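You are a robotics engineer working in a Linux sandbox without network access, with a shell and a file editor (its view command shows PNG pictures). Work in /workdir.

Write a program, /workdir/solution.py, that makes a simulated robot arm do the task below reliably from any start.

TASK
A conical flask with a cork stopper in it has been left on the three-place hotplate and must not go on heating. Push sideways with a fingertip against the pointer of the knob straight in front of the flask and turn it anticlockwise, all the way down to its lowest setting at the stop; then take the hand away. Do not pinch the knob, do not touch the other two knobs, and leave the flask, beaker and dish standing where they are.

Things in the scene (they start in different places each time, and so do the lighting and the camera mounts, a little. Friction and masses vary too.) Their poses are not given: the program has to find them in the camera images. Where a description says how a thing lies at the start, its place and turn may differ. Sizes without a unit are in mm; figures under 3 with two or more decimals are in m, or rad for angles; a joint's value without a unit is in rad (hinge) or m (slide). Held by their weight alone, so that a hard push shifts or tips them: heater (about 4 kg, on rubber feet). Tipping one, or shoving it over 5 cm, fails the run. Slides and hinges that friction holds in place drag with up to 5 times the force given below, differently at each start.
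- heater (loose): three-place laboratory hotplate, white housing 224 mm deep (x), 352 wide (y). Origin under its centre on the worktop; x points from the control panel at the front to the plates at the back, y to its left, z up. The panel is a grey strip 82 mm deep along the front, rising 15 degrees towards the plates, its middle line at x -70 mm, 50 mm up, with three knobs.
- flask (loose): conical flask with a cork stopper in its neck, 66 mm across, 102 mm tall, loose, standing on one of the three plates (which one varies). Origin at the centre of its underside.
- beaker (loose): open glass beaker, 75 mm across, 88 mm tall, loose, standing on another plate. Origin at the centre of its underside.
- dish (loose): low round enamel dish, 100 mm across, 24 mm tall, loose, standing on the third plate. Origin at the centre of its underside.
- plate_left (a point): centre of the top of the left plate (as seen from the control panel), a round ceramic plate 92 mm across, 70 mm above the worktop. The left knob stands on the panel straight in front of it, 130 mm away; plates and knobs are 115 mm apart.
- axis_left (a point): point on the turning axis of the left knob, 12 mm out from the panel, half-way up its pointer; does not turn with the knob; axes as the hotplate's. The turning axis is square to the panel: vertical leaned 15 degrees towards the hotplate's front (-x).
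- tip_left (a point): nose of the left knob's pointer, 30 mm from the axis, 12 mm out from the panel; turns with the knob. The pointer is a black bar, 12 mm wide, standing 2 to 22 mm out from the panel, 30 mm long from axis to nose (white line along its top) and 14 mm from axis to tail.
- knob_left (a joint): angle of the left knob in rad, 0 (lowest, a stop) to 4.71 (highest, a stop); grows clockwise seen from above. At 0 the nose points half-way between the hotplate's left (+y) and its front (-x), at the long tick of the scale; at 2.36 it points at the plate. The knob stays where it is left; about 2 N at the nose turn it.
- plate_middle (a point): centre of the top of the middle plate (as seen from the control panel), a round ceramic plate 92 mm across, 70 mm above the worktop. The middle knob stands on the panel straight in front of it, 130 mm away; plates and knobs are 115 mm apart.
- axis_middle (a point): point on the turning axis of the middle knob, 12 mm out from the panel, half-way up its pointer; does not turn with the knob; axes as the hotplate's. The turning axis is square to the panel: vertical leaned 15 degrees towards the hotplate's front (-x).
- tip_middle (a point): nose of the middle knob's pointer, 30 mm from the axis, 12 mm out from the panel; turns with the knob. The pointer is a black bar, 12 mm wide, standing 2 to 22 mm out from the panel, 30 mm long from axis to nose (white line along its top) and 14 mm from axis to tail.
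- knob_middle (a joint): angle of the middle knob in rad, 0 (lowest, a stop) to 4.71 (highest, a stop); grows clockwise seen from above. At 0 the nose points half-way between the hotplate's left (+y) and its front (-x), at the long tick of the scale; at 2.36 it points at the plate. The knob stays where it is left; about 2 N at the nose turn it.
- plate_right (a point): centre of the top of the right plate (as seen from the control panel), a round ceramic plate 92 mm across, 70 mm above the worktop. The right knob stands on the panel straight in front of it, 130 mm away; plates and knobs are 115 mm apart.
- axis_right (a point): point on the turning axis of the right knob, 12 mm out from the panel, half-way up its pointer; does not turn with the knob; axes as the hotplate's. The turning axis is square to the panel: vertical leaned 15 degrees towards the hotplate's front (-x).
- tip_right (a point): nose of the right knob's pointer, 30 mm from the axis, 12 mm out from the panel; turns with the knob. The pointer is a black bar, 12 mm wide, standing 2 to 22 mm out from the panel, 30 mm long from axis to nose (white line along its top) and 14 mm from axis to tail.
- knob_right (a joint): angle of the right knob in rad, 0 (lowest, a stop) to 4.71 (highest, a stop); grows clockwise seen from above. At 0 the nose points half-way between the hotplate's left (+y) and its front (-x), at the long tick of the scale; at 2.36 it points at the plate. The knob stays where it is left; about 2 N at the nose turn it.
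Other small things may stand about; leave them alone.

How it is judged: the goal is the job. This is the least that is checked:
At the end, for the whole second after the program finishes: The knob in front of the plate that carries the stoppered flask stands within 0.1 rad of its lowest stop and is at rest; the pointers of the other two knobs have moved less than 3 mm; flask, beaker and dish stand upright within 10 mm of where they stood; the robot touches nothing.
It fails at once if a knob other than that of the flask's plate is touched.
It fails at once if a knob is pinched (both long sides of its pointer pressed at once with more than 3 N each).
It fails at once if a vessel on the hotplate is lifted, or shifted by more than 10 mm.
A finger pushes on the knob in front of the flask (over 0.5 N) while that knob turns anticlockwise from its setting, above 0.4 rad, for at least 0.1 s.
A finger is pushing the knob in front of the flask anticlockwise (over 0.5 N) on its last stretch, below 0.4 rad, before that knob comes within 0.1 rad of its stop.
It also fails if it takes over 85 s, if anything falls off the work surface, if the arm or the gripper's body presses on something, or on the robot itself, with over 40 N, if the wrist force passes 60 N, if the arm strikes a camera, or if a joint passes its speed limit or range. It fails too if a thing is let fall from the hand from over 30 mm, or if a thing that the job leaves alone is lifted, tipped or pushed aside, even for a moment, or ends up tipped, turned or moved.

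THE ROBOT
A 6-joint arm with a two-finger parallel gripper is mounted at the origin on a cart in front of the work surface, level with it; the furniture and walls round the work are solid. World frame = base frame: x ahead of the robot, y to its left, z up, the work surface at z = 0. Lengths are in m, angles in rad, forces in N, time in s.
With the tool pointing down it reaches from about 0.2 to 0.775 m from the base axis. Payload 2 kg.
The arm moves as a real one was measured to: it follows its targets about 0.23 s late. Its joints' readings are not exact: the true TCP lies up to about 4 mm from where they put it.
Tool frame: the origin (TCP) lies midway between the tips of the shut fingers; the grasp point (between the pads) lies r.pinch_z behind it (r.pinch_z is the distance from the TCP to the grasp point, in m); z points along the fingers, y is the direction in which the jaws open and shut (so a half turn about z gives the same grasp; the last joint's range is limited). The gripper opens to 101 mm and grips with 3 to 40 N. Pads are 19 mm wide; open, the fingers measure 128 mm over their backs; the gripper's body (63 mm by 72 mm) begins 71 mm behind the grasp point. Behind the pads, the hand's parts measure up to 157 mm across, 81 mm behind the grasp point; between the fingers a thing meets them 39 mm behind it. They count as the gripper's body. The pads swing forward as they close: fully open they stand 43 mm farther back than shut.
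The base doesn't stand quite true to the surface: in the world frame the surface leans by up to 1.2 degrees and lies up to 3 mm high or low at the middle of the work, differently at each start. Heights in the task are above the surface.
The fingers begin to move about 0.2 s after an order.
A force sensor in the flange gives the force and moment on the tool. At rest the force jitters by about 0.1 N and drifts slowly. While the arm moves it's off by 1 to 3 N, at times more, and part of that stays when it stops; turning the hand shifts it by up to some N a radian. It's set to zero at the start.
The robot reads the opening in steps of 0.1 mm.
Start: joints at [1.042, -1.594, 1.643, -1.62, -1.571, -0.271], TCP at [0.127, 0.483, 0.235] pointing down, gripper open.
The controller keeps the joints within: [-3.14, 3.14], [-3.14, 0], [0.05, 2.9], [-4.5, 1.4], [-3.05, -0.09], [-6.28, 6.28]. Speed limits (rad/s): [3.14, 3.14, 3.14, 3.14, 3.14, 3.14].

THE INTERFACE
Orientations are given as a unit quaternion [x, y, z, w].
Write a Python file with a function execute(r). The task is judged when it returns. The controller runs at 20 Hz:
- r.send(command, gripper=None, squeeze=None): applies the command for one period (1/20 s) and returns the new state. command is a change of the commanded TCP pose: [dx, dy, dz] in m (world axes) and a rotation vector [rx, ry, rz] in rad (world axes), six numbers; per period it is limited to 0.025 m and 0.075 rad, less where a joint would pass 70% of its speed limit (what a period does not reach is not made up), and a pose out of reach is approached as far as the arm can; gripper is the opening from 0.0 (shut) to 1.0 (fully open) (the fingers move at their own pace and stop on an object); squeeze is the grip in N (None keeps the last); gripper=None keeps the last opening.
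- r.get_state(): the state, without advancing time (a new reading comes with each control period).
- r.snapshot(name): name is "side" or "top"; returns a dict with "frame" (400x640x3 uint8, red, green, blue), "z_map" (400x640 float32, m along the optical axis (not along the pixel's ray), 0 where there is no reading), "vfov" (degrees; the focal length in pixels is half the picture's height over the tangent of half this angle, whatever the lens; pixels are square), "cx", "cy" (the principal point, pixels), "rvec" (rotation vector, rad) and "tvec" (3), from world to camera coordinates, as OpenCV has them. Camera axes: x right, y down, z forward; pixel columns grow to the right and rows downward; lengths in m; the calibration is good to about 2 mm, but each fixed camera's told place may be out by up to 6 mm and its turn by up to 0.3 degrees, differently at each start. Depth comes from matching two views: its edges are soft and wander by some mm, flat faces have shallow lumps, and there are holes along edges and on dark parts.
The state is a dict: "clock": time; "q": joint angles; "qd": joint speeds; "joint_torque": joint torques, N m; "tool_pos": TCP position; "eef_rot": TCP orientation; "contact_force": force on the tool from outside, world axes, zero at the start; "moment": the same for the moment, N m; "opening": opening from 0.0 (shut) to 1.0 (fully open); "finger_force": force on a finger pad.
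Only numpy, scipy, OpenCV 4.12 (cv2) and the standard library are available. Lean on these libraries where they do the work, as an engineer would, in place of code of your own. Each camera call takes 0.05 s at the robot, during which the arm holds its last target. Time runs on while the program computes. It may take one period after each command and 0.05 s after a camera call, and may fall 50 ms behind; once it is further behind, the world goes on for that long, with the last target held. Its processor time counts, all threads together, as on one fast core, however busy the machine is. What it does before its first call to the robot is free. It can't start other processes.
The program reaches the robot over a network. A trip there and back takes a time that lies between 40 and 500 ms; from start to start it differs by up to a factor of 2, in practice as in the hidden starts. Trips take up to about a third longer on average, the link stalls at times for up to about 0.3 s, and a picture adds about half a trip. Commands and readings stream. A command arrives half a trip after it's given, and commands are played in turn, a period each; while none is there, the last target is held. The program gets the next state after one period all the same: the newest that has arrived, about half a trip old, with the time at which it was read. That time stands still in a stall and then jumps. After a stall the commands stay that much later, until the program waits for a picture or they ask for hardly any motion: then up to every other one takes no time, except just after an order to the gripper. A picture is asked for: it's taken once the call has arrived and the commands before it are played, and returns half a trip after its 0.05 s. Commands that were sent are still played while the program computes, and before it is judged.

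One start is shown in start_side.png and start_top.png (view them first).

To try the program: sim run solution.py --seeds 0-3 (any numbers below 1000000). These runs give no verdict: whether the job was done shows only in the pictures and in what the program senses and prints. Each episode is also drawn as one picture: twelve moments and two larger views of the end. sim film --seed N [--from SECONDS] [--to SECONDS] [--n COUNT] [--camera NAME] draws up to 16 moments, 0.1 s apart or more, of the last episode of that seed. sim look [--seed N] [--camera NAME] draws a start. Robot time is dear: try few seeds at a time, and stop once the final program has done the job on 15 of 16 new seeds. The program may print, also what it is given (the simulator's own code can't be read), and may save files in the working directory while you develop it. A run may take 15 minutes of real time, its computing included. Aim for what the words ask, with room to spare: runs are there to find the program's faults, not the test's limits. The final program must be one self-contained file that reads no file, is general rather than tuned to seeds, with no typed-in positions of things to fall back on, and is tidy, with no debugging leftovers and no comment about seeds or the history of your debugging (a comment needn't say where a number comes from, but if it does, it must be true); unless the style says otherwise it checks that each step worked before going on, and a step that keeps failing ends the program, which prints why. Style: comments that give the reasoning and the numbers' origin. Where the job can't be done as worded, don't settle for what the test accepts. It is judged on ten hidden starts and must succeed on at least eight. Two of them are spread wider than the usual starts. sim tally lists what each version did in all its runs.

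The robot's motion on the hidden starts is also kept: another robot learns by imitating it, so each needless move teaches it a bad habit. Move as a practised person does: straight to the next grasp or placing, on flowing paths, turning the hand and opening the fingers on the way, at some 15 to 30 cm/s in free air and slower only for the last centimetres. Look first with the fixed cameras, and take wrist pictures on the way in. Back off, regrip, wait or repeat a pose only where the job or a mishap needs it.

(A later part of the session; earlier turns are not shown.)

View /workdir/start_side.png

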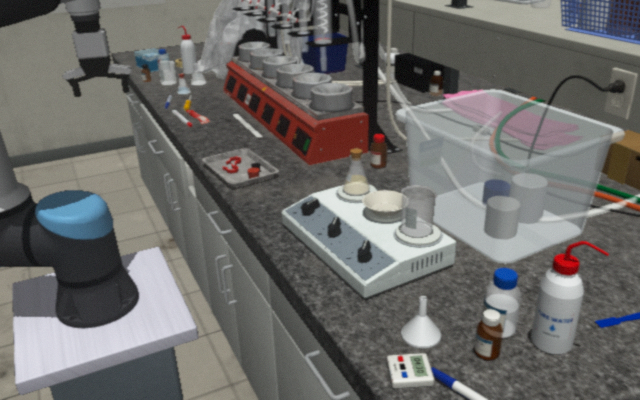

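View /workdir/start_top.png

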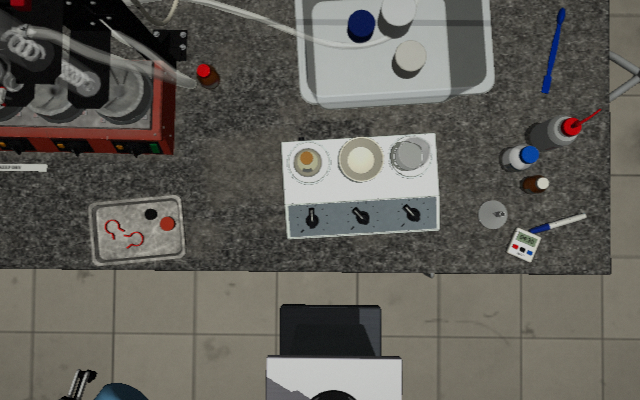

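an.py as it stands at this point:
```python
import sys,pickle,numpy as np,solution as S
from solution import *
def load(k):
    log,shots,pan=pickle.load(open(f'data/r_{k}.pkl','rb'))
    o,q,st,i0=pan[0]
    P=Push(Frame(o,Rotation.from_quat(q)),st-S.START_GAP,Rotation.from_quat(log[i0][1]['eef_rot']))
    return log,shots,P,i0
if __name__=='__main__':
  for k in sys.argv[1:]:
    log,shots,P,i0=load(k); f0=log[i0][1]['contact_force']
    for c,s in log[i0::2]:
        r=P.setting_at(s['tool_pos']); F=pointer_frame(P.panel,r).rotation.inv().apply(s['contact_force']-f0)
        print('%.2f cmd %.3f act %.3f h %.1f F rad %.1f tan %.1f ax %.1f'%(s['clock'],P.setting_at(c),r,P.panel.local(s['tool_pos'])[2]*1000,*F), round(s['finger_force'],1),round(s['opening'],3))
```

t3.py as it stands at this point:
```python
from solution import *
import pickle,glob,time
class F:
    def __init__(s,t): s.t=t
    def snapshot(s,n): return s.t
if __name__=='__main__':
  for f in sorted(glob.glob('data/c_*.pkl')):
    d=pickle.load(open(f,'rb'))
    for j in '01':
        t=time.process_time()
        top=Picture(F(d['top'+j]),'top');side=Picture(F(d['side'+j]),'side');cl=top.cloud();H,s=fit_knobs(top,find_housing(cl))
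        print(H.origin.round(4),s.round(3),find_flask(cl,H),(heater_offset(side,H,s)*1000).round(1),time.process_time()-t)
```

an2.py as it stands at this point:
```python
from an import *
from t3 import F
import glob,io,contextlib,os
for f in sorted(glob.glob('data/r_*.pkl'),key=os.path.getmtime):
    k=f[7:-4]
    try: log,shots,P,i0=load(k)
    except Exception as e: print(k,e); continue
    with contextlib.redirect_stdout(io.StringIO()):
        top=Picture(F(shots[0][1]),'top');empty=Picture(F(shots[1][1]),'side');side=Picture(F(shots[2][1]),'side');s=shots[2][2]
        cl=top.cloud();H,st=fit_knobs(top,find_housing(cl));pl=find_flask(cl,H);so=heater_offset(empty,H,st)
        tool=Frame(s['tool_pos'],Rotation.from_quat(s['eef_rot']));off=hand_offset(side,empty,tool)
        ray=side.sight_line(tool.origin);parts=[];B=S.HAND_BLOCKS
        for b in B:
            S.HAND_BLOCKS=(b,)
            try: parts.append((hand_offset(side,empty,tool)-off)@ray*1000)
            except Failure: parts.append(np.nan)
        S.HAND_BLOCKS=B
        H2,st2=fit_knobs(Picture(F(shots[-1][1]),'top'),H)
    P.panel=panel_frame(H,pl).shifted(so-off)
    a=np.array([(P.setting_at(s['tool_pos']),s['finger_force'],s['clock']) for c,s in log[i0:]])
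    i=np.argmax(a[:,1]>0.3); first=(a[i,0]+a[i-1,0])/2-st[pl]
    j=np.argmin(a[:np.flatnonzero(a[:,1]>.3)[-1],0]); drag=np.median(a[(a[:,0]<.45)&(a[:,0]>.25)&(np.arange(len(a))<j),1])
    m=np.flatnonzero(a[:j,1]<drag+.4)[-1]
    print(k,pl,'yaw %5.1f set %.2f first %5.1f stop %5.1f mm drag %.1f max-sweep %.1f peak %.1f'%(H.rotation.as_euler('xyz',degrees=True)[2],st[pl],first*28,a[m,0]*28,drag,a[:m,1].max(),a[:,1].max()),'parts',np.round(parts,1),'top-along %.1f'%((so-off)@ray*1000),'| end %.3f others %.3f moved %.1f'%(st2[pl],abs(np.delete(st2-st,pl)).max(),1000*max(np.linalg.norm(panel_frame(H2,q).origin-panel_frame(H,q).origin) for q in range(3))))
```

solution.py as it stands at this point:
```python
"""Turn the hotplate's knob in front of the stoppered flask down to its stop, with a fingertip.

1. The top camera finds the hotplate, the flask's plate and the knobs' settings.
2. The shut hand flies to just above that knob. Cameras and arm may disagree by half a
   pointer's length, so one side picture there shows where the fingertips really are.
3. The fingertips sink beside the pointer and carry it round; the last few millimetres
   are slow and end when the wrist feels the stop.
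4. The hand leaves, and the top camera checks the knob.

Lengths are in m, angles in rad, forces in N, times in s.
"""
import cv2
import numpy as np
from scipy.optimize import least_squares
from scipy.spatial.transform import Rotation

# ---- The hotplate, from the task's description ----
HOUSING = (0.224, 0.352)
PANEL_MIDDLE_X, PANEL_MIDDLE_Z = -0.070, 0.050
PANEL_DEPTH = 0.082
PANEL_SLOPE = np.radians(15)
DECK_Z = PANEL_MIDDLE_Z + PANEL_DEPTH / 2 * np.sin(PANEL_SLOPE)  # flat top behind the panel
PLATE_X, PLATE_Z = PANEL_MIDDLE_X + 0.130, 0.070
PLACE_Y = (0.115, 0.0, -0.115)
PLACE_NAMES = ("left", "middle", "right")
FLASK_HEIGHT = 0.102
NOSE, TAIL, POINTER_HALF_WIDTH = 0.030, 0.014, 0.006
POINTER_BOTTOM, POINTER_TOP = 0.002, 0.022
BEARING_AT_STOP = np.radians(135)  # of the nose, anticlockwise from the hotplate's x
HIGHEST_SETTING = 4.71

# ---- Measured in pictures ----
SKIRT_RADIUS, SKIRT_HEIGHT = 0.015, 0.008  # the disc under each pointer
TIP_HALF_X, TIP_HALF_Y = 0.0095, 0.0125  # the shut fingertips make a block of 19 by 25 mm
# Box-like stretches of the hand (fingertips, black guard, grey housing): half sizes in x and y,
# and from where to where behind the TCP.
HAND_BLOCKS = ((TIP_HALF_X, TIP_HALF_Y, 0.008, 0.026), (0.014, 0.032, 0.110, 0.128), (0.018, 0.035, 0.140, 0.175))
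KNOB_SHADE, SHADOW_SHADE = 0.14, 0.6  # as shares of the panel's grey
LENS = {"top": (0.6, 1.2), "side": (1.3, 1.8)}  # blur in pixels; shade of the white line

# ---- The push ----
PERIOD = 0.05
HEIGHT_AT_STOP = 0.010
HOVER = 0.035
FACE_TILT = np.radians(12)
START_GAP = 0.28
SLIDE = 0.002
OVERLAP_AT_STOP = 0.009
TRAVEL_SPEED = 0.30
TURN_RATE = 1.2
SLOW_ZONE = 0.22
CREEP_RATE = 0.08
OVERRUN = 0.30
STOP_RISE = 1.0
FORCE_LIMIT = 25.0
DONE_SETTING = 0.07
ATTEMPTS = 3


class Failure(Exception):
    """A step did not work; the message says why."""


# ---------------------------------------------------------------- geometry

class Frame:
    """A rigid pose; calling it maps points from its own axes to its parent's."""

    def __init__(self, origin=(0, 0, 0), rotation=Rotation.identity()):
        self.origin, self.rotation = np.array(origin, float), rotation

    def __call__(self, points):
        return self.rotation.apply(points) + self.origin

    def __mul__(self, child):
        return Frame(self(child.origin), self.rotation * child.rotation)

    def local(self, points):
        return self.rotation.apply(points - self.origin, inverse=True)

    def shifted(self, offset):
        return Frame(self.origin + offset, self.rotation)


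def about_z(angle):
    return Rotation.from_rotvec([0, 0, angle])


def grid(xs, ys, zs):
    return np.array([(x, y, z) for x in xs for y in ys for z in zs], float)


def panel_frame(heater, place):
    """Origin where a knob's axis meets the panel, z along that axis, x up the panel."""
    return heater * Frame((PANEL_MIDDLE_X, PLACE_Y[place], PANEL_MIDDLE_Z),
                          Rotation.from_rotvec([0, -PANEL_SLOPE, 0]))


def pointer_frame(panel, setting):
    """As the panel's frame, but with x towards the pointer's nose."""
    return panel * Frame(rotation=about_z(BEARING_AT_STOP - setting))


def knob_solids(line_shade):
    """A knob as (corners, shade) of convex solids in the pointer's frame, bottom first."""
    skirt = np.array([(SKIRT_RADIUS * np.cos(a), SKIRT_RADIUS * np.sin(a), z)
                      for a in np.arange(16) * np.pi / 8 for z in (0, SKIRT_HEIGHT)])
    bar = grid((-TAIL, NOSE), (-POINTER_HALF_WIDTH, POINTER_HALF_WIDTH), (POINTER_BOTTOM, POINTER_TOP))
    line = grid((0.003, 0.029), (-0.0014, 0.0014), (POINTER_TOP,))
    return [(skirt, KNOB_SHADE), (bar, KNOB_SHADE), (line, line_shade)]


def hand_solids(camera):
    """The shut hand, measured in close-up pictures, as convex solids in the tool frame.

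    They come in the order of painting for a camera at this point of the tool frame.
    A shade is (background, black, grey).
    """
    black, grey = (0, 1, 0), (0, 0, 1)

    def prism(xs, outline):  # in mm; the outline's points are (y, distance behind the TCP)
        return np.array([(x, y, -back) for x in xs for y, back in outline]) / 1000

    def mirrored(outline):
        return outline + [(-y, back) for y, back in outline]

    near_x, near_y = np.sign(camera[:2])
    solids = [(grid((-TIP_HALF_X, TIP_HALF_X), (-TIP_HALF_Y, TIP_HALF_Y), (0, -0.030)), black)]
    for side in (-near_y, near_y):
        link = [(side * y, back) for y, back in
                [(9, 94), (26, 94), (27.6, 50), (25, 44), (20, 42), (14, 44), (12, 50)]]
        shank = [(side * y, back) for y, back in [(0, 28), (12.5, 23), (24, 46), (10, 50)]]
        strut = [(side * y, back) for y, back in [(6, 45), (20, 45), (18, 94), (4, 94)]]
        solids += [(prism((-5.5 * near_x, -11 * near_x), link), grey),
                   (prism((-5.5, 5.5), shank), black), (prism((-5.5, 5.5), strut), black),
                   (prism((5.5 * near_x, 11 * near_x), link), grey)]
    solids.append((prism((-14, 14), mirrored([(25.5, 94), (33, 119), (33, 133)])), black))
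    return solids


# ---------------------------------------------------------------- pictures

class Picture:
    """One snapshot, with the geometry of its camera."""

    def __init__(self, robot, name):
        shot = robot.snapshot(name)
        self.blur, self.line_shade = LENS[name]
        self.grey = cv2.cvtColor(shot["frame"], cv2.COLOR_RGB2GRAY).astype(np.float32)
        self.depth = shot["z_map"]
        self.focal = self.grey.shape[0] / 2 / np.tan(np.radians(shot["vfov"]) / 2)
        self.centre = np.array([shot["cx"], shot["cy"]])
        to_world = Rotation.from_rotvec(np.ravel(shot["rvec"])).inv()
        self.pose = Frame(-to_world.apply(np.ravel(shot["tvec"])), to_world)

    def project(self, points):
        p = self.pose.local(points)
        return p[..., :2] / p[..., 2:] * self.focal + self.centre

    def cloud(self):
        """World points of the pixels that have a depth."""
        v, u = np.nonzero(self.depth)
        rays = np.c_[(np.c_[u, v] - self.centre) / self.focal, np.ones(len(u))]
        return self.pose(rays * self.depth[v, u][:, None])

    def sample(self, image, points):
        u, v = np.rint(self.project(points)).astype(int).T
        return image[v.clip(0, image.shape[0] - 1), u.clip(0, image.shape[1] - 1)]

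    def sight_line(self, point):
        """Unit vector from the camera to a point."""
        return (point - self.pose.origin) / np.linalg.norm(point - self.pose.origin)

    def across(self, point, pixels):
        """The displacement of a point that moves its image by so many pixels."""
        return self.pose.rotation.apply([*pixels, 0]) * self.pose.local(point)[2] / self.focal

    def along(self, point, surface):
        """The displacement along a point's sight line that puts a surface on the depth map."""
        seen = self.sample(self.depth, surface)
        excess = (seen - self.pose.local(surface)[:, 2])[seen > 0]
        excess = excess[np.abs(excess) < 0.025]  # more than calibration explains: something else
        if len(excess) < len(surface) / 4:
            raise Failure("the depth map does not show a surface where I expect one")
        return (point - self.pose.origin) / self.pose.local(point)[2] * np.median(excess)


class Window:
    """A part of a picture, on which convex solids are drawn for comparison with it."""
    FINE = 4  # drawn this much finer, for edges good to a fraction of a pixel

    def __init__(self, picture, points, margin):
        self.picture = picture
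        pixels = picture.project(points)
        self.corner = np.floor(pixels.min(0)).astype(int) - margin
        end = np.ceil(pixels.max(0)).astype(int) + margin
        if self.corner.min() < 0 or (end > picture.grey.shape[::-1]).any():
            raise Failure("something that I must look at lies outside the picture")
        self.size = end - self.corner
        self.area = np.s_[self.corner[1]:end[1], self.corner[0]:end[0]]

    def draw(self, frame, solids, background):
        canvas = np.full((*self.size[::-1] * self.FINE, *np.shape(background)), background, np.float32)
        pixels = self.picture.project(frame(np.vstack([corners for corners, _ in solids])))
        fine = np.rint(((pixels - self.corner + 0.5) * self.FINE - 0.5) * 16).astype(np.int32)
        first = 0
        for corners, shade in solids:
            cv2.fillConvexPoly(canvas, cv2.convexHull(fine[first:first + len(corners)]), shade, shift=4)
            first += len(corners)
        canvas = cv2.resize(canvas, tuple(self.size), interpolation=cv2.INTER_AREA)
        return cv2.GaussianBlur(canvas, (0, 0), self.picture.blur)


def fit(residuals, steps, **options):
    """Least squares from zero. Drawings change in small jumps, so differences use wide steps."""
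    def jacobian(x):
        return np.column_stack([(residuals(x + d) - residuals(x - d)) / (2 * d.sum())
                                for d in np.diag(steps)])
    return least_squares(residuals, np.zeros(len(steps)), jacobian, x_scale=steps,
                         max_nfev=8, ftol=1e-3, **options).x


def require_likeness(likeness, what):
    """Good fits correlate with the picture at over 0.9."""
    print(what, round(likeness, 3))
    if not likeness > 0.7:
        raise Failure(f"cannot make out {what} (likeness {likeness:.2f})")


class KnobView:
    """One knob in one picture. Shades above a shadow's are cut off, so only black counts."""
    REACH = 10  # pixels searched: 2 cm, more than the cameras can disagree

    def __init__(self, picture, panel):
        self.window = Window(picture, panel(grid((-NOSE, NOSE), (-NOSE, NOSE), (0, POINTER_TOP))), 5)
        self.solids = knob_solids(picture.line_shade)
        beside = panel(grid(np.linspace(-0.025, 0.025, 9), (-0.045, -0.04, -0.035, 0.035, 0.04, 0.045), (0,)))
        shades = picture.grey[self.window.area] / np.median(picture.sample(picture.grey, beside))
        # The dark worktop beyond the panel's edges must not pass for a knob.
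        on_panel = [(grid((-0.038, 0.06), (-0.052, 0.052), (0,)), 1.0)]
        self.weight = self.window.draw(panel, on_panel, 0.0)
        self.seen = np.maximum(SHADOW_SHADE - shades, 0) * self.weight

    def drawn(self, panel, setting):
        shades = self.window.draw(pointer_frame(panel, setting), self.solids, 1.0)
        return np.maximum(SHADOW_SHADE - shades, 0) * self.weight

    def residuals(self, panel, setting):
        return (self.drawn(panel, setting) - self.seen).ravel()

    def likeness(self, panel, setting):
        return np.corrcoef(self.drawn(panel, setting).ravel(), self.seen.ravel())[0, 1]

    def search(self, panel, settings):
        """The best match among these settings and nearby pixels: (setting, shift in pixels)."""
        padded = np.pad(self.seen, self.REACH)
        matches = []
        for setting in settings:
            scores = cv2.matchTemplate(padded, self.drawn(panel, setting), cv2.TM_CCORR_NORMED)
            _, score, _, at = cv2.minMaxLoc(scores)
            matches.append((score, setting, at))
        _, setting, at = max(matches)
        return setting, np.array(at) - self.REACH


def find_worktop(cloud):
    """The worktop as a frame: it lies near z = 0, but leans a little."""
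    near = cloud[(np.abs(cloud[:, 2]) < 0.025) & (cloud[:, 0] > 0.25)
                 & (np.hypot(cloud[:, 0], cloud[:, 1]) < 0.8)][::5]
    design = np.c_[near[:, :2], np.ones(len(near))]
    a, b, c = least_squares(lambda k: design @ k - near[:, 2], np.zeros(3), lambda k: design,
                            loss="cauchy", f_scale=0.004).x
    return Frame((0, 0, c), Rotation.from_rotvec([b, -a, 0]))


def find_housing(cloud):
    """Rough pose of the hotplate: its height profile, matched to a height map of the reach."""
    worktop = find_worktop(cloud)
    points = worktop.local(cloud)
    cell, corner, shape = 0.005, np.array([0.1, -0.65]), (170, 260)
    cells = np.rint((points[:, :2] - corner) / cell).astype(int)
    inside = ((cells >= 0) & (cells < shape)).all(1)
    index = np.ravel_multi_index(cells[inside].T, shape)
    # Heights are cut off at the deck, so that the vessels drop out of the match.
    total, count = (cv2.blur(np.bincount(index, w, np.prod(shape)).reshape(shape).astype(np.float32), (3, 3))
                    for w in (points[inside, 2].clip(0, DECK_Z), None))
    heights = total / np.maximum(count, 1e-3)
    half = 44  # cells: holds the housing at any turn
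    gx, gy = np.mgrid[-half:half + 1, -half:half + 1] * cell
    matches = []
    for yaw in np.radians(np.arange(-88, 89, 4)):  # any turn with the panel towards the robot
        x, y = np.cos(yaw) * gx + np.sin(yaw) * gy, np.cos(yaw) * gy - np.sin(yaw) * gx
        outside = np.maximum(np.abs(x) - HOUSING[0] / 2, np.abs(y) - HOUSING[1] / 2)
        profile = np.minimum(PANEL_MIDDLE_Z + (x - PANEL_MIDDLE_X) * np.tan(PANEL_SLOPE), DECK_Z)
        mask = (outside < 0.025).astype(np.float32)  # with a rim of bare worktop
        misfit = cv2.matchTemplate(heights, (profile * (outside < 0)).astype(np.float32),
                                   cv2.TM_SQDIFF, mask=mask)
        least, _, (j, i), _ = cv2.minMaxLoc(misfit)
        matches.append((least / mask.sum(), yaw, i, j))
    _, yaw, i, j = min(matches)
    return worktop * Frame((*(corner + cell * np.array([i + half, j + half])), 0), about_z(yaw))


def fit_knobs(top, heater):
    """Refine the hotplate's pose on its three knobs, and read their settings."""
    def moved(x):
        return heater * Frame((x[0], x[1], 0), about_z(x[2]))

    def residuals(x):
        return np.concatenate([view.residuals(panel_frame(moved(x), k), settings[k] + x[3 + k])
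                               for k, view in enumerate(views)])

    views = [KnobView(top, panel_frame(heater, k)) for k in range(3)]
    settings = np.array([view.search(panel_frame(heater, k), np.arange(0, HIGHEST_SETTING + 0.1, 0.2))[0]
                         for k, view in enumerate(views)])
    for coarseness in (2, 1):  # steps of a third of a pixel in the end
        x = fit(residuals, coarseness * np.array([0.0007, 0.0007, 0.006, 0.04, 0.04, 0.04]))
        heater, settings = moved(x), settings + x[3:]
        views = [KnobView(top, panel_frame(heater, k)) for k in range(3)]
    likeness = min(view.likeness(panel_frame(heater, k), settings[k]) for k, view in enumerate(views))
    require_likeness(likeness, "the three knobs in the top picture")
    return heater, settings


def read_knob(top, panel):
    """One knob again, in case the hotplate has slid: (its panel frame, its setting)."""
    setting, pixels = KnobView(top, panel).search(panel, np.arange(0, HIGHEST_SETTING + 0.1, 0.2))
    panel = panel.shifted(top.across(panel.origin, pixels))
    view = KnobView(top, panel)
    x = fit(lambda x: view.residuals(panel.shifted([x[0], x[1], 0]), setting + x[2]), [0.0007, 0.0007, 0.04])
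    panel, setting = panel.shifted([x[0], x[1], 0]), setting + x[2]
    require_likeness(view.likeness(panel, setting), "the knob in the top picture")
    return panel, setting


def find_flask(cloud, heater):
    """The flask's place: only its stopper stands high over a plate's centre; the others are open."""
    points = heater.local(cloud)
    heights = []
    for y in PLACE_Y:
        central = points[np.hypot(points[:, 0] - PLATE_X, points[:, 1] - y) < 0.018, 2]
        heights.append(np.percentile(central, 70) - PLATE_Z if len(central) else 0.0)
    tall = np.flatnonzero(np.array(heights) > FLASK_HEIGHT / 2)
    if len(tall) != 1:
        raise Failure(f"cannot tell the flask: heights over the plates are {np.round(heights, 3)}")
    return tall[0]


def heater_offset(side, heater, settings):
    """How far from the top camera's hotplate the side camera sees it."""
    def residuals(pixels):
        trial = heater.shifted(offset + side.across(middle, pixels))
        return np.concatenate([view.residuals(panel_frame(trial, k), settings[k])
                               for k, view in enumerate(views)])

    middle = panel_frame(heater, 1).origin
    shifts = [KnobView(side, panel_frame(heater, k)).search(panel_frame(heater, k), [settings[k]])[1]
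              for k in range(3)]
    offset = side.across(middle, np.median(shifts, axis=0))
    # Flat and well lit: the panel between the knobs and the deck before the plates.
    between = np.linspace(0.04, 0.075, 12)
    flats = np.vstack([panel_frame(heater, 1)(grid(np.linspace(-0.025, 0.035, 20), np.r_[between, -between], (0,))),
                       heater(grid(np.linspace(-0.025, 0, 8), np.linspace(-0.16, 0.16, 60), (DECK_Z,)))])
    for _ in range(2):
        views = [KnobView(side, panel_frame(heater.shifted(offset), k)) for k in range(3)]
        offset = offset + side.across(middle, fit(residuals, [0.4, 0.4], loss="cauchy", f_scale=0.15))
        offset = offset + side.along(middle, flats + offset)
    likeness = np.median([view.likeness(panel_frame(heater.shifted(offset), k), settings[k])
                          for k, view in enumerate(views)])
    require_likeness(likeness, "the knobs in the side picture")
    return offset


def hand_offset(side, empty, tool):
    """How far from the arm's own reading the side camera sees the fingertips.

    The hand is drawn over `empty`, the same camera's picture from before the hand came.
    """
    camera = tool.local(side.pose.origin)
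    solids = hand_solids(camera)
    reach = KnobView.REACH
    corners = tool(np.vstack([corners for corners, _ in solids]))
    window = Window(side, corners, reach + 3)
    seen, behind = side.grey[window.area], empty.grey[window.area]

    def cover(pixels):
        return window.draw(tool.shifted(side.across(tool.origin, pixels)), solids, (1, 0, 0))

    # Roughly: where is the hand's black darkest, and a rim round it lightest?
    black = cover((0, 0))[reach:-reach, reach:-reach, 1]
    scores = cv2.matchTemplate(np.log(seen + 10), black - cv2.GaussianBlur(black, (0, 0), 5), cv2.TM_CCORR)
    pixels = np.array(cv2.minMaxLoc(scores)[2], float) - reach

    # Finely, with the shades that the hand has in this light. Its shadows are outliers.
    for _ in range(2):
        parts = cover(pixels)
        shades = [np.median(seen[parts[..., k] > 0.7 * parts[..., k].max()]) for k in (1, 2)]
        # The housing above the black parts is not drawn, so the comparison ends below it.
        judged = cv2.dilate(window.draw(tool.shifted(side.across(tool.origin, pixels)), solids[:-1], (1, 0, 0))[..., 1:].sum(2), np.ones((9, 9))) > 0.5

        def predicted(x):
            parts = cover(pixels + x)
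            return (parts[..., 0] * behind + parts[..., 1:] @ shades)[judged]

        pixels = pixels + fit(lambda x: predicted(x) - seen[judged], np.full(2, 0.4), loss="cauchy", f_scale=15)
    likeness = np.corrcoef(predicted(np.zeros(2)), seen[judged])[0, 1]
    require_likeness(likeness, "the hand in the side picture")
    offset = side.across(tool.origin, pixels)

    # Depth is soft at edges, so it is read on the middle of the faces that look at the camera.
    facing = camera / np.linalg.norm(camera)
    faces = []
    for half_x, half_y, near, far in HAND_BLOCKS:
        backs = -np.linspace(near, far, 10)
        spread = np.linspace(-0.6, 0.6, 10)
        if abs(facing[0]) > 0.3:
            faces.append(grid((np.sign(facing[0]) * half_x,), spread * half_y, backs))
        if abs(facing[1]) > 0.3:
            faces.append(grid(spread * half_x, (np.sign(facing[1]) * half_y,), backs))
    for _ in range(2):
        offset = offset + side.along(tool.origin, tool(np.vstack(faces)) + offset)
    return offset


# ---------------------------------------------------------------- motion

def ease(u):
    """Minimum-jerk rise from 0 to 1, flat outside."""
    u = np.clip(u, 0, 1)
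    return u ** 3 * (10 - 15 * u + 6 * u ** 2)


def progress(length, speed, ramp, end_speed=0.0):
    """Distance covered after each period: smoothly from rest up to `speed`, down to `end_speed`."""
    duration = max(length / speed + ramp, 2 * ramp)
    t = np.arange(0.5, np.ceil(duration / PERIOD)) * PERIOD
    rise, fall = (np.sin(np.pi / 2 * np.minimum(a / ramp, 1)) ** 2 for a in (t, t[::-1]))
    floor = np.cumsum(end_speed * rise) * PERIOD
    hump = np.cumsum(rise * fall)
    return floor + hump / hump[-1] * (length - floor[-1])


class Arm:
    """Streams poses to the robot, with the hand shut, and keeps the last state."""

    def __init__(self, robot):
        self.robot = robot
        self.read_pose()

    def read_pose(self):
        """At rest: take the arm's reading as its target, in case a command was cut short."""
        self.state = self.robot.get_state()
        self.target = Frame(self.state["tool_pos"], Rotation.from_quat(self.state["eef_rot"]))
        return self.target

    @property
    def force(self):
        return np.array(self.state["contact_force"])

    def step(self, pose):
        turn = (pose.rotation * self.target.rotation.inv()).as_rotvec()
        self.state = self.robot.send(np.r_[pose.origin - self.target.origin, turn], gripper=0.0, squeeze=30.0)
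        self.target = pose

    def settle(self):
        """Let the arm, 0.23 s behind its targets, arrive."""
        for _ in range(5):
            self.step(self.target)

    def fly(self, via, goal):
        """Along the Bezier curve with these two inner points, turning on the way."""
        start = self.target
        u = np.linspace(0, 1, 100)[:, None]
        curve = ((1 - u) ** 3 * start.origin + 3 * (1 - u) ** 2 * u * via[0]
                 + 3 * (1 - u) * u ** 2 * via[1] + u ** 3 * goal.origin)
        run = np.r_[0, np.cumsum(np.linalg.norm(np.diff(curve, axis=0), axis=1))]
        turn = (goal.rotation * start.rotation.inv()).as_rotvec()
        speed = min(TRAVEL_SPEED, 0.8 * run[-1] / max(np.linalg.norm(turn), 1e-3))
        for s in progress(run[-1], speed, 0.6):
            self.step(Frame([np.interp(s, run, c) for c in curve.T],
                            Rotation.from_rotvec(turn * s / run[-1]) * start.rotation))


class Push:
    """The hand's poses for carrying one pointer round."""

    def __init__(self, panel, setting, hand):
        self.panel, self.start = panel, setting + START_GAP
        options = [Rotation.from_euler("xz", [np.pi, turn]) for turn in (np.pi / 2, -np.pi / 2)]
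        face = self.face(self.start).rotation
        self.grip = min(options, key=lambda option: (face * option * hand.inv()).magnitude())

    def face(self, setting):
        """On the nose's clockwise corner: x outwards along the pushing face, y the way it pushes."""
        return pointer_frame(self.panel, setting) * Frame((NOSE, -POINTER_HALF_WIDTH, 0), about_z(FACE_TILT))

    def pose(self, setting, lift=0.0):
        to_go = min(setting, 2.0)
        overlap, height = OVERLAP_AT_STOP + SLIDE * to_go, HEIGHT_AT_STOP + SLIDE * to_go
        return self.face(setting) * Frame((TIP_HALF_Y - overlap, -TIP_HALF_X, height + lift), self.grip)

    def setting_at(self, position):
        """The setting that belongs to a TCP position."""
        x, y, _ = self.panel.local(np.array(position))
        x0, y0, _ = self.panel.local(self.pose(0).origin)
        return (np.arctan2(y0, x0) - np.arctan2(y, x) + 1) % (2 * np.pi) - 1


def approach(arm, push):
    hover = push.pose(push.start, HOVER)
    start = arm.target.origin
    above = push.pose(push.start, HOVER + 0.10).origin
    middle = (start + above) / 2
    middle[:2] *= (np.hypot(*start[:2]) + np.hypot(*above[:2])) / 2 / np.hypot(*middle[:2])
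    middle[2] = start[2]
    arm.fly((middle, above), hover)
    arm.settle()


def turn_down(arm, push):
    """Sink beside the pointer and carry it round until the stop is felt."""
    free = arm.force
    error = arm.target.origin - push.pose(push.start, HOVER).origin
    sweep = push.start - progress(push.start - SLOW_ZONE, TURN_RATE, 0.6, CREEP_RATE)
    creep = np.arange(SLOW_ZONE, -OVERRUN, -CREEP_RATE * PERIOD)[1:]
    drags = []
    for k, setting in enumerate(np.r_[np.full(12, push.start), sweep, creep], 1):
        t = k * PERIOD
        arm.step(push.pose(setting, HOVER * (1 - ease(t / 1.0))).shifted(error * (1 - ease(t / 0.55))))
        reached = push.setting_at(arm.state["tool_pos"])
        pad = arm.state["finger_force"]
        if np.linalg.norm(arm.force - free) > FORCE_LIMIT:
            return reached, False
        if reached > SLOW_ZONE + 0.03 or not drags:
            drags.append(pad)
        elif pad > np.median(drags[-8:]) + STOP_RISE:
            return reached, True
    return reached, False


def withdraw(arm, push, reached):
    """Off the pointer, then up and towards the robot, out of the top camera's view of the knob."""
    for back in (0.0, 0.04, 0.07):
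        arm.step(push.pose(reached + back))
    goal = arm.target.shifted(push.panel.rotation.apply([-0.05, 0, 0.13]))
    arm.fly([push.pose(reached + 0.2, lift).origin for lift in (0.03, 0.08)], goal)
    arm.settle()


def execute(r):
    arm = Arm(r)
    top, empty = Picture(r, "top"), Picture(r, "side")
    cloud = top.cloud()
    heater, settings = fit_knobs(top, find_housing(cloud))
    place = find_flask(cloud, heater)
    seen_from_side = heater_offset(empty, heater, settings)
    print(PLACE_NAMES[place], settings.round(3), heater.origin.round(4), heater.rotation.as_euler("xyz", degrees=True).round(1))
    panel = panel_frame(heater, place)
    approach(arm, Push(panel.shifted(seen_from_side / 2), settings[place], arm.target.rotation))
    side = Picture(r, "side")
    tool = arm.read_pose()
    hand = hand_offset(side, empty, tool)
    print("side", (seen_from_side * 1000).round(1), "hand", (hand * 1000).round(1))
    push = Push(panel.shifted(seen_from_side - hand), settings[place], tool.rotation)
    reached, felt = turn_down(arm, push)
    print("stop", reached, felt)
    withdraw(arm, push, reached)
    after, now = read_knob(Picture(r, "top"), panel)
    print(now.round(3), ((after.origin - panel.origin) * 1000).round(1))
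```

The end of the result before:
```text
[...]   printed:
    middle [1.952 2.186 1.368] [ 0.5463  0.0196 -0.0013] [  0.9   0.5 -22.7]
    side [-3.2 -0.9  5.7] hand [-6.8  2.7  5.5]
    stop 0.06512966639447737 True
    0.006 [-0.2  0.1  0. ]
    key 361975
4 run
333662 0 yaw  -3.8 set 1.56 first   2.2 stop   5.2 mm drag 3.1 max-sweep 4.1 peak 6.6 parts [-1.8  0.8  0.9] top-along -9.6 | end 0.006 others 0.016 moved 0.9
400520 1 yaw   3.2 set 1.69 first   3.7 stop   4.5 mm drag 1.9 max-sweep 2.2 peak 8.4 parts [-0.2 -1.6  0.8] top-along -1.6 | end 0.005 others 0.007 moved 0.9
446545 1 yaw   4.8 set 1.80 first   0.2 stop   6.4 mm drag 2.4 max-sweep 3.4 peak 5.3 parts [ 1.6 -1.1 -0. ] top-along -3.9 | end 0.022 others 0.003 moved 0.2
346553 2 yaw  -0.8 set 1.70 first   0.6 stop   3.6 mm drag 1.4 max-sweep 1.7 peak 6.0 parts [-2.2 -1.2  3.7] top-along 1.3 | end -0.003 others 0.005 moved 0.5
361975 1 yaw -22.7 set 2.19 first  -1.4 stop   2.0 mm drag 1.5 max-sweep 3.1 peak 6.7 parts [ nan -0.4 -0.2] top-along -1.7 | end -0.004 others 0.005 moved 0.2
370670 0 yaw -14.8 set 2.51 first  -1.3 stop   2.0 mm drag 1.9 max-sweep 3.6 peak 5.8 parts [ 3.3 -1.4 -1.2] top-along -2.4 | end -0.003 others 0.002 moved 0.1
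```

```bash
cd /workdir; python3 - <<'E'
from an import *
for k in ('446545','346553','361975','370670'):
    log,shots,P,i0=load(k)
    a=np.array([(P.setting_at(s['tool_pos']),s['finger_force'],*pointer_frame(P.panel,P.setting_at(s['tool_pos'])).rotation.inv().apply(s['contact_force']-log[i0][1]['contact_force'])) for c,s in log[i0:]])
    i=np.flatnonzero(a[:,1]>.2); print(k)
    print(' '.join('%.2f:%.1f(%.0f)'%(x[0],x[1],x[4]) for x in a[i[0]-1:i[-1]+2:2]))
E
sim film --seed 5 --from 5 --to 14.5 --n 16
```

```text
446545
1.83:0.0(-0) 1.72:2.8(-1) 1.62:3.1(1) 1.49:3.3(1) 1.36:3.4(2) 1.26:3.4(4) 1.14:3.4(7) 1.03:3.3(7) 0.91:3.1(7) 0.79:2.9(6) 0.68:2.7(5) 0.55:2.4(4) 0.45:2.2(2) 0.39:2.3(1) 0.32:2.5(1) 0.30:2.5(0) 0.27:2.5(1) 0.26:2.4(1) 0.25:2.4(2) 0.24:2.4(1) 0.23:2.7(1) 0.22:3.3(0) 0.22:3.7(-0) 0.21:4.3(-1) 0.21:4.8(-2) 0.21:5.3(-3) 0.22:3.2(-0) 0.24:0.3(-1)
346553
1.74:0.0(-0) 1.65:1.3(1) 1.57:1.4(2) 1.44:1.5(3) 1.32:1.7(2) 1.21:1.7(4) 1.11:1.7(3) 0.96:1.5(3) 0.84:1.5(2) 0.74:1.4(2) 0.63:1.5(1) 0.50:1.6(1) 0.42:1.6(1) 0.35:1.5(0) 0.30:1.3(1) 0.26:1.2(1) 0.25:1.2(1) 0.23:1.2(1) 0.23:1.1(2) 0.22:1.1(1) 0.20:1.1(1) 0.20:1.1(1) 0.19:1.1(1) 0.18:1.1(1) 0.17:1.1(1) 0.16:1.1(1) 0.16:1.1(1) 0.15:1.1(1) 0.14:1.1(1) 0.13:1.3(1) 0.13:1.9(0) 0.12:2.5(0) 0.12:3.2(1) 0.11:3.6(1) 0.11:4.1(0) 0.10:4.7(1) 0.10:5.5(1) 0.10:6.0(0) 0.11:2.7(1) 0.13:0.4(0)
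361975
2.16:0.0(1) 2.05:1.7(2) 1.94:1.8(1) 1.82:1.8(2) 1.69:1.9(3) 1.58:2.0(3) 1.49:2.1(3) 1.33:2.3(4) 1.27:2.4(3) 1.09:2.7(4) 0.98:2.9(5) 0.87:3.0(4) 0.74:3.0(4) 0.64:3.1(5) 0.52:2.9(4) 0.42:1.9(2) 0.35:1.7(2) 0.30:1.5(3) 0.27:1.4(2) 0.26:1.3(2) 0.24:1.3(2) 0.23:1.3(2) 0.22:1.2(2) 0.21:1.2(2) 0.20:1.2(1) 0.20:1.2(2) 0.19:1.2(2) 0.18:1.2(1) 0.17:1.2(1) 0.16:1.2(1) 0.15:1.2(1) 0.14:1.2(1) 0.14:1.2(1) 0.13:1.2(1) 0.12:1.2(1) 0.11:1.2(1) 0.11:1.2(1) 0.09:1.2(1) 0.09:1.2(1) 0.08:1.2(1) 0.07:1.7(1) 0.07:2.4(-1) 0.06:3.1(-1) 0.06:3.7(-2) 0.05:4.4(-3) 0.05:4.9(-3) 0.05:5.7(-5) 0.04:6.5(-5) 0.05:5.3(-4) 0.06:3.2(-2) 0.09:0.0(0)
370670
2.49:0.0(-0) 2.40:2.1(0) 2.27:2.3(0) 2.17:2.4(0) 2.06:2.5(0) 1.94:2.6(1) 1.85:2.6(2) 1.69:2.7(3) 1.57:2.8(3) 1.45:2.9(4) 1.36:3.0(6) 1.23:3.1(4) 1.11:3.3(6) 0.99:3.6(7) 0.86:3.1(5) 0.75:3.1(4) 0.62:3.1(5) 0.52:3.0(6) 0.41:2.6(5) 0.35:2.1(4) 0.30:1.9(3) 0.27:1.8(3) 0.26:1.7(3) 0.24:1.7(2) 0.23:1.7(3) 0.22:1.6(3) 0.21:1.6(2) 0.21:1.6(3) 0.20:1.6(3) 0.19:1.6(3) 0.18:1.6(3) 0.17:1.6(3) 0.16:1.6(3) 0.16:1.6(3) 0.15:1.6(3) 0.14:1.6(2) 0.13:1.6(2) 0.12:1.6(2) 0.11:1.6(2) 0.11:1.6(2) 0.10:1.6(2) 0.09:1.6(2) 0.08:1.6(2) 0.07:1.9(2) 0.07:2.4(1) 0.06:3.0(1) 0.06:3.7(-0) 0.06:4.4(-1) 0.05:4.9(-1) 0.05:5.7(-2) 0.05:4.4(-2) 0.08:0.4(-0)
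picture: /workdir/pics/part_0_5.png
```

View /workdir/pics/part_0_5.png

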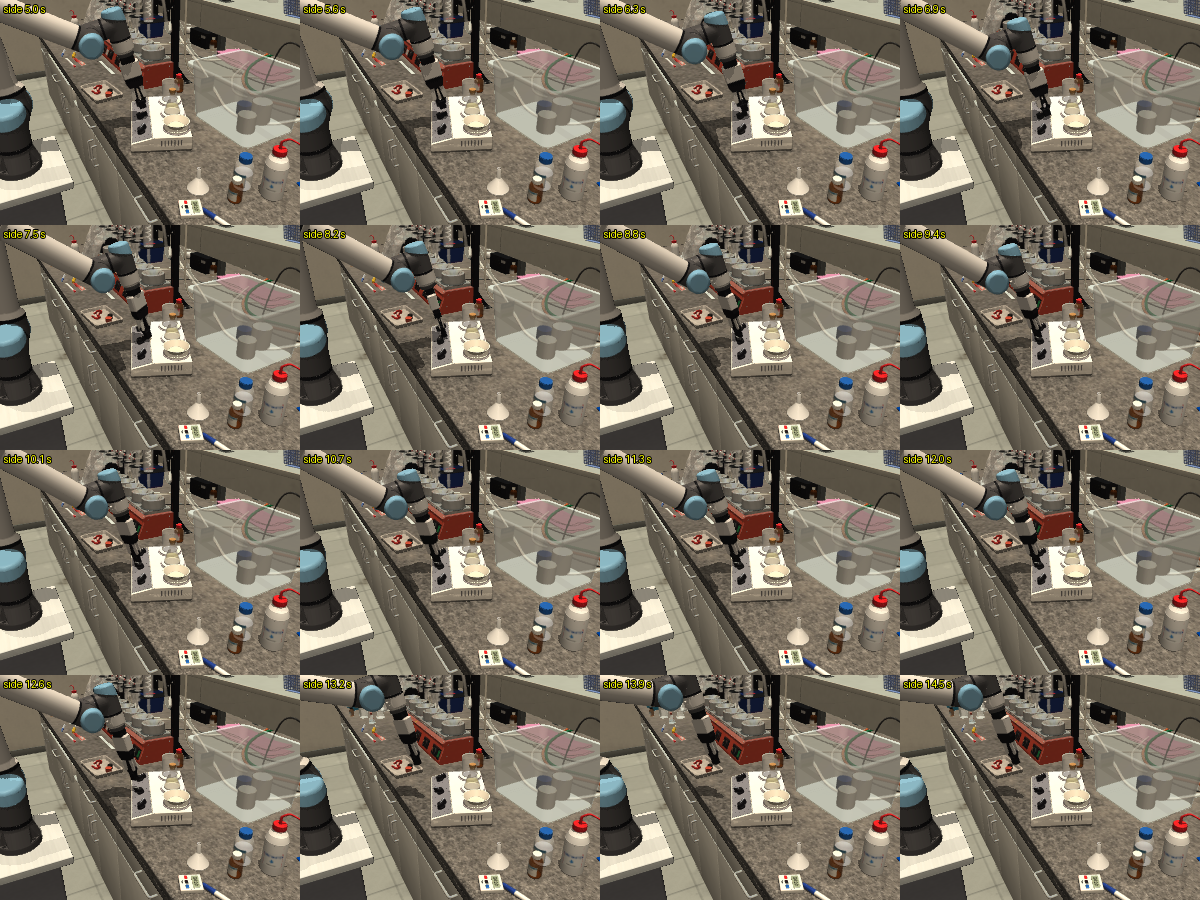

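```bash
cd /workdir; python3 - <<'E'
s=open('solution.py').read()
a=s.index('# ---- The push ----'); b=s.index('class Failure')
s=s[:a]+'''# By touch, the knob is on average this much farther from the side camera, relative to the
# fingertips, than its depth map says. About 2 mm of scatter remain.
DEPTH_BIAS = 0.0035

# ---- The push ----
PERIOD = 0.05
HEIGHT_AT_STOP = 0.011  # of the tips over the panel: above the skirt, half-way up the pointer
OVERLAP_AT_STOP = 0.009  # of the pushing face inside the nose's corner; 16 mm lie outside it
FACE_TILT = np.radians(12)  # the face's outer end leads, so it bears on the nose: the longest lever
# Per radian the tips slide this far outwards and downwards. Friction then helps the turn and
# presses the hotplate on its feet, instead of jamming the one and lifting the other.
SLIDE = 0.002
START_GAP = 0.28  # the tips come down 8 mm behind the nose
HOVER = 0.035  # lift for the side picture: 25 mm or more above the pointer's top
TRAVEL_SPEED = 0.30
TURN_RATE = 1.2  # 80% of what the controller takes
# The stop is sought within 5 mm either way of where it should be. The arm (about 7 N/mm as
# measured) runs on for up to a second after a touch, so the nose creeps at 2.5 mm/s there.
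SLOW_ZONE = 0.18
CREEP_RATE = 0.085
# The pad's reading, about half the push, is steady to 0.1 N while the knob creeps; the wrist's
# shifts by several N as the hand turns, and serves only as a guard.
PAD_TOUCH, STOP_RISE = 0.3, 0.8
FORCE_LIMIT = 30.0  # above the stiffest knob (10 N) with friction and that shift; half the wrist's limit
DONE_SETTING = 0.07  # the picture reads a setting to about 0.03, and 0.1 is allowed
ATTEMPTS = 3


'''+s[b:]
s=s.replace("POINTER_TOP,))\n    return [(skirt","POINTER_TOP,))  # as measured in pictures\n    return [(skirt")
s=s.replace("    print(what, round(likeness, 3))\n","")

a=s.index('    reach = KnobView.REACH\n'); b=s.index('    # Depth is soft at edges')
s=s[:a]+'''    window = Window(side, tool(np.vstack([corners for corners, _ in solids])), REACH + 3)
    seen, behind = side.grey[window.area], empty.grey[window.area]

    def cover(pixels, parts=solids):
        return window.draw(tool.shifted(side.across(tool.origin, pixels)), parts, (1, 0, 0))

    def predicted(pixels):
        shares = cover(pixels)
        return (shares[..., 0] * behind + shares[..., 1:] @ shades)[judged]

    # Roughly: the hand's black parts lie where the picture has changed and is now black.
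    evidence = np.minimum(np.abs(seen - behind), 40) - np.minimum(seen - np.percentile(seen, 2), 40)
    scores = cv2.matchTemplate(evidence.astype(np.float32),
                               cover((0, 0))[REACH:-REACH, REACH:-REACH, 1], cv2.TM_CCORR)
    pixels = np.array(cv2.minMaxLoc(scores)[3], float) - REACH

    # Finely, on and near the fingers, with the shades they have in this light.
    # The robust loss (in grey levels) discounts their shadows.
    for _ in range(2):
        shares = cover(pixels)
        shades = [np.median(seen[shares[..., k] > 0.7 * shares[..., k].max()]) for k in (1, 2)]
        judged = cv2.erode(cover(pixels, solids[:-1])[..., 0], np.ones((9, 9))) < 0.5
        pixels += fit(lambda x: predicted(pixels + x) - seen[judged], [0.4, 0.4], loss="cauchy", f_scale=15)
    require_likeness(np.corrcoef(predicted(pixels), seen[judged])[0, 1], "the hand in the side picture")
    offset = side.across(tool.origin, pixels)

'''+s[b:]
s=s.replace('''    REACH = 10  # pixels searched: 2 cm, more than the cameras can disagree
''','').replace('self.REACH','REACH')
s=s.replace('''shade of the white line
''','''shade of the white line
REACH = 10  # pixels searched round an expected place: over 2 cm, against a camera's 13 mm of error
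''')
s=s.replace('''painting for a camera at this point of the tool frame.
''','''painting for a camera at this point of the tool frame;
    the last is the guard above the fingers.
''').replace("    A shade is (background, black, grey).","    A shade is (background, black, grey).")
s=s.replace("the last is the guard above the fingers.\n    A shade","the last is the guard above the fingers. A shade")
s=s.replace("    return heater, settings\n\n\ndef read_knob","    return heater, settings\n\n\ndef read_knob")
s=s.replace('''# ---------------------------------------------------------------- motion
''','''def survey(robot):
    """First look: the flask's place, its knob's panel frame and setting as the top camera has
    them, that frame's offset as the side camera has it, and the side picture."""
    top, side = Picture(robot, "top"), Picture(robot, "side")
    cloud = top.cloud()
    heater, settings = fit_knobs(top, find_housing(cloud))
    place = find_flask(cloud, heater)
    return place, panel_frame(heater, place), settings[place], heater_offset(side, heater, settings), side


def sight_fingertips(arm, empty, side_offset):
    """The knob's offset, from where the top camera has it to where the arm will find it."""
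    side = Picture(arm.robot, "side")
    tool = arm.read_pose()
    # Knob and hand are seen by one camera, so its errors and the arm's drop out.
    offset = side_offset - hand_offset(side, empty, tool)
    # Along the sight line that is good to 2 mm and the top camera to 4 mm: weights 4 to 1.
    line = side.sight_line(tool.origin)
    along = offset @ line
    return offset + line * (0.8 * (along + DEPTH_BIAS) - along)


def persist(look):
    """Noise differs from picture to picture, so a look that fails is taken again."""
    for _ in range(ATTEMPTS - 1):
        try:
            return look()
        except Failure as why:
            print(f"Looking again: {why}.")
    return look()


# ---------------------------------------------------------------- motion
''')
s=s.replace('''        speed = min(TRAVEL_SPEED, 0.8 * run[-1]''','''        # The hand turns at 0.8 rad/s at most, as the last joint also makes up for the base's swing.
        speed = min(TRAVEL_SPEED, 0.8 * run[-1]''')
s=s[:s.index('class Push:')]+'''class Push:
    """The hand's poses for carrying one pointer round.

    The hand stands along the knob's axis and turns with the pointer. It pushes with the flat
    side of its shut tips, which forgives some millimetres of error and cannot pinch.
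    """

    def __init__(self, panel, setting, hand):
        self.panel, self.start = panel, setting + START_GAP
        # Either side of the tips will do: take the one nearer to the hand's present turn.
        options = [Rotation.from_euler("xz", [np.pi, turn]) for turn in (np.pi / 2, -np.pi / 2)]
        face = self.face(self.start).rotation
        self.attitude = min(options, key=lambda option: (face * option * hand.inv()).magnitude())

    def face(self, setting):
        """On the nose's clockwise corner: x outwards along the pushing face, y the way it pushes."""
        return pointer_frame(self.panel, setting) * Frame((NOSE, -POINTER_HALF_WIDTH, 0), about_z(FACE_TILT))

    def pose(self, setting, lift=0.0):
        slide = SLIDE * min(setting, 2.0)  # 4 mm at most, which still leaves 7 mm of the pointer's height
        offset = (TIP_HALF_Y - OVERLAP_AT_STOP - slide, -TIP_HALF_X, HEIGHT_AT_STOP + slide + lift)
        return self.face(setting) * Frame(offset, self.attitude)

    def locate(self, state):
        """The (setting, lift) of `pose` that the arm has reached, read from the hand's turn."""
        turn = self.pose(0).rotation.inv() * Rotation.from_quat(state["eef_rot"])
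        setting = (turn.as_rotvec()[2] + 1) % (2 * np.pi) - 1
        return setting, self.panel.local(state["tool_pos"])[2] - self.panel.local(self.pose(setting).origin)[2]


def approach(arm, push):
    """One curve to above the pointer: high and round the base, then down the knob's axis."""
    start = arm.target.origin
    above = push.pose(push.start, HOVER + 0.10).origin
    middle = (start + above) / 2
    middle[:2] *= (np.hypot(*start[:2]) + np.hypot(*above[:2])) / 2 / np.hypot(*middle[:2])
    middle[2] = start[2]
    arm.fly((middle, above), push.pose(push.start, HOVER))
    arm.settle()


def turn_down(arm, push, overrun, least_drag):
    """Sink beside the pointer and carry it round until the stop is felt, `overrun` past it at most.

    Returns the last setting commanded, the knob's drag on the pad, and how the push ended.
    """
    free = arm.force
    error = arm.target.origin - push.pose(push.start, HOVER).origin
    # The moves overlap: the error is gone after 0.55 s, with the tips still above the pointer;
    # the turn begins at 0.6 s, and has closed the gap only when they are down, at 1 s.
    settings = np.r_[np.full(round(0.6 / PERIOD), push.start),
                     push.start - progress(push.start - SLOW_ZONE, TURN_RATE, 0.6, CREEP_RATE),
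                     np.arange(SLOW_ZONE, -overrun, -CREEP_RATE * PERIOD)[1:]]
    readings, drag = {}, least_drag  # readings by their time, as a stalled link repeats them
    for k, setting in enumerate(settings, 1):
        t = k * PERIOD
        arm.step(push.pose(setting, HOVER * (1 - ease(t / 1.0))).shifted(error * (1 - ease(t / 0.55))))
        if np.linalg.norm(arm.force - free) > FORCE_LIMIT:
            return setting, drag, "was blocked"
        pad = arm.state["finger_force"]
        if pad < PAD_TOUCH:
            continue
        # The stop shows as a rise above the drag of the last 0.8 s.
        readings[arm.state["clock"]] = pad
        drag = max(np.median(list(readings.values())[-16:]), least_drag)
        if pad > drag + STOP_RISE and push.locate(arm.state)[0] < 2 * SLOW_ZONE:
            return setting, drag, "met the stop"
    return setting, drag, "felt no stop"


def withdraw(arm, push, commanded):
    """Off the pointer, then up and towards the robot, out of the top camera's view of the knob."""
    reached, lift = push.locate(arm.state)
    clear = max(reached, commanded) + 0.07  # 2 mm, so that the rising tips do not rub on the pointer
    steps = int(np.ceil((clear - commanded) / (TURN_RATE * PERIOD)))
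    for setting in np.linspace(commanded, clear, steps + 1)[1:]:
        arm.step(push.pose(setting, lift))
    goal = arm.target.shifted(push.panel.rotation.apply([-0.05, 0, 0.13]))
    arm.fly([push.pose(clear + 0.13, lift + rise).origin for rise in (0.03, 0.08)], goal)
    arm.settle()


def switch_off(robot):
    arm = Arm(robot)
    place, panel, setting, side_offset, empty = persist(lambda: survey(robot))
    print(f"The flask is on the {PLACE_NAMES[place]} plate; its knob stands at {setting:.2f} rad.")
    offset, drag = side_offset / 2, 0.0  # until the fingertips are sighted, midway between the cameras
    for attempt in range(1, ATTEMPTS + 1):
        approach(arm, Push(panel.shifted(offset), setting, arm.target.rotation))
        offset = persist(lambda: sight_fingertips(arm, empty, side_offset))
        push = Push(panel.shifted(offset), setting, arm.target.rotation)
        # A repeat seeks farther, and does not take the drag it already knows for the stop.
        commanded, drag, outcome = turn_down(arm, push, attempt * SLOW_ZONE, drag)
        withdraw(arm, push, commanded)
        before = panel
        panel, setting = persist(lambda: read_knob(Picture(robot, "top"), before))
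        slid = np.linalg.norm(panel.origin - before.origin)
        print(f"The push {outcome}; the knob stands at {setting:.2f} rad; "
              f"the hotplate is within {slid * 1000:.1f} mm of where it was.")
        if setting < DONE_SETTING:
            return
        if slid > 0.005:  # half of what the vessels may move
            raise Failure("the hotplate slides before the knob turns")
    raise Failure(f"the knob is still at {setting:.2f} rad after {ATTEMPTS} pushes")


def execute(r):
    try:
        switch_off(r)
    except Failure as why:
        print(f"Giving up: {why}.")
'''
open('solution.py','w').write(s)
E
cat > stress.py <<'E'
from solution import *
from t3 import F
import pickle,glob
rng=np.random.default_rng(0)
def ball(r):
    v=rng.normal(size=3);return v/np.linalg.norm(v)*r
def pert(t,d,g):
    t=dict(t);R=cv2.Rodrigues(np.array(t['rvec']))[0];t['tvec']=t['tvec']-R@d
    t['frame']=np.clip(t['frame']*g+rng.normal(size=t['frame'].shape)*2,0,255).astype(np.uint8);return t
for f in sorted(glob.glob('data/r_*.pkl')):
    log,shots,pan=pickle.load(open(f,'rb'));s=shots[2][2];tool=Frame(s['tool_pos'],Rotation.from_quat(s['eef_rot']))
    res=[]
    for i in range(12):
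        d1,d2=(ball(.008),ball(.008)) if i else (np.zeros(3),)*2; g=rng.uniform(.5,1.5) if i else 1
        try:
            top=Picture(F(pert(shots[0][1],d1,g)),'top');e=Picture(F(pert(shots[1][1],d2,g)),'side');sd=Picture(F(pert(shots[2][1],d2,g)),'side')
            cl=top.cloud();H,st=fit_knobs(top,find_housing(cl));pl=find_flask(cl,H)
            p=panel_frame(H,pl);k=p.origin+heater_offset(e,H,st)-hand_offset(sd,e,tool)
            res.append(np.r_[k*1000,st[pl],read_knob(Picture(F(pert(shots[-1][1],d1,g)),'top'),p)[1],pl])
        except Failure as w: print(f,i,w)
    res=np.array(res);print(f,res[0].round(3),abs(res-res[0]).max(0).round(3))
E
OMP_NUM_THREADS=1 python3 stress.py
```

```text
data/r_333662.pkl [ 4.71436e+02  2.58066e+02  5.15010e+01  1.56500e+00 -9.00000e-03
  0.00000e+00] [0.31  0.419 0.473 0.009 0.009 0.   ]
data/r_346553.pkl [ 4.32630e+02 -2.47745e+02  4.19490e+01  1.69600e+00  1.60000e-02
  2.00000e+00] [0.32  0.326 0.763 0.013 0.012 0.   ]
data/r_361975.pkl [4.85499e+02 4.24570e+01 4.94170e+01 2.18400e+00 9.00000e-03 1.00000e+00] [0.24  0.223 0.387 0.005 0.008 0.   ]
data/r_370670.pkl [5.31803e+02 1.52999e+02 5.32550e+01 2.51500e+00 2.00000e-03 0.00000e+00] [0.245 0.217 0.557 0.006 0.004 0.   ]
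data/r_400520.pkl [ 5.15046e+02 -5.95880e+01  5.01040e+01  1.68500e+00  1.00000e-03
  1.00000e+00] [0.234 0.174 0.31  0.005 0.004 0.   ]
data/r_446545.pkl [ 4.7616e+02 -8.6160e+00  4.8870e+01  1.8020e+00  3.1000e-02  1.0000e+00] [0.295 0.396 0.635 0.005 0.007 0.   ]
```

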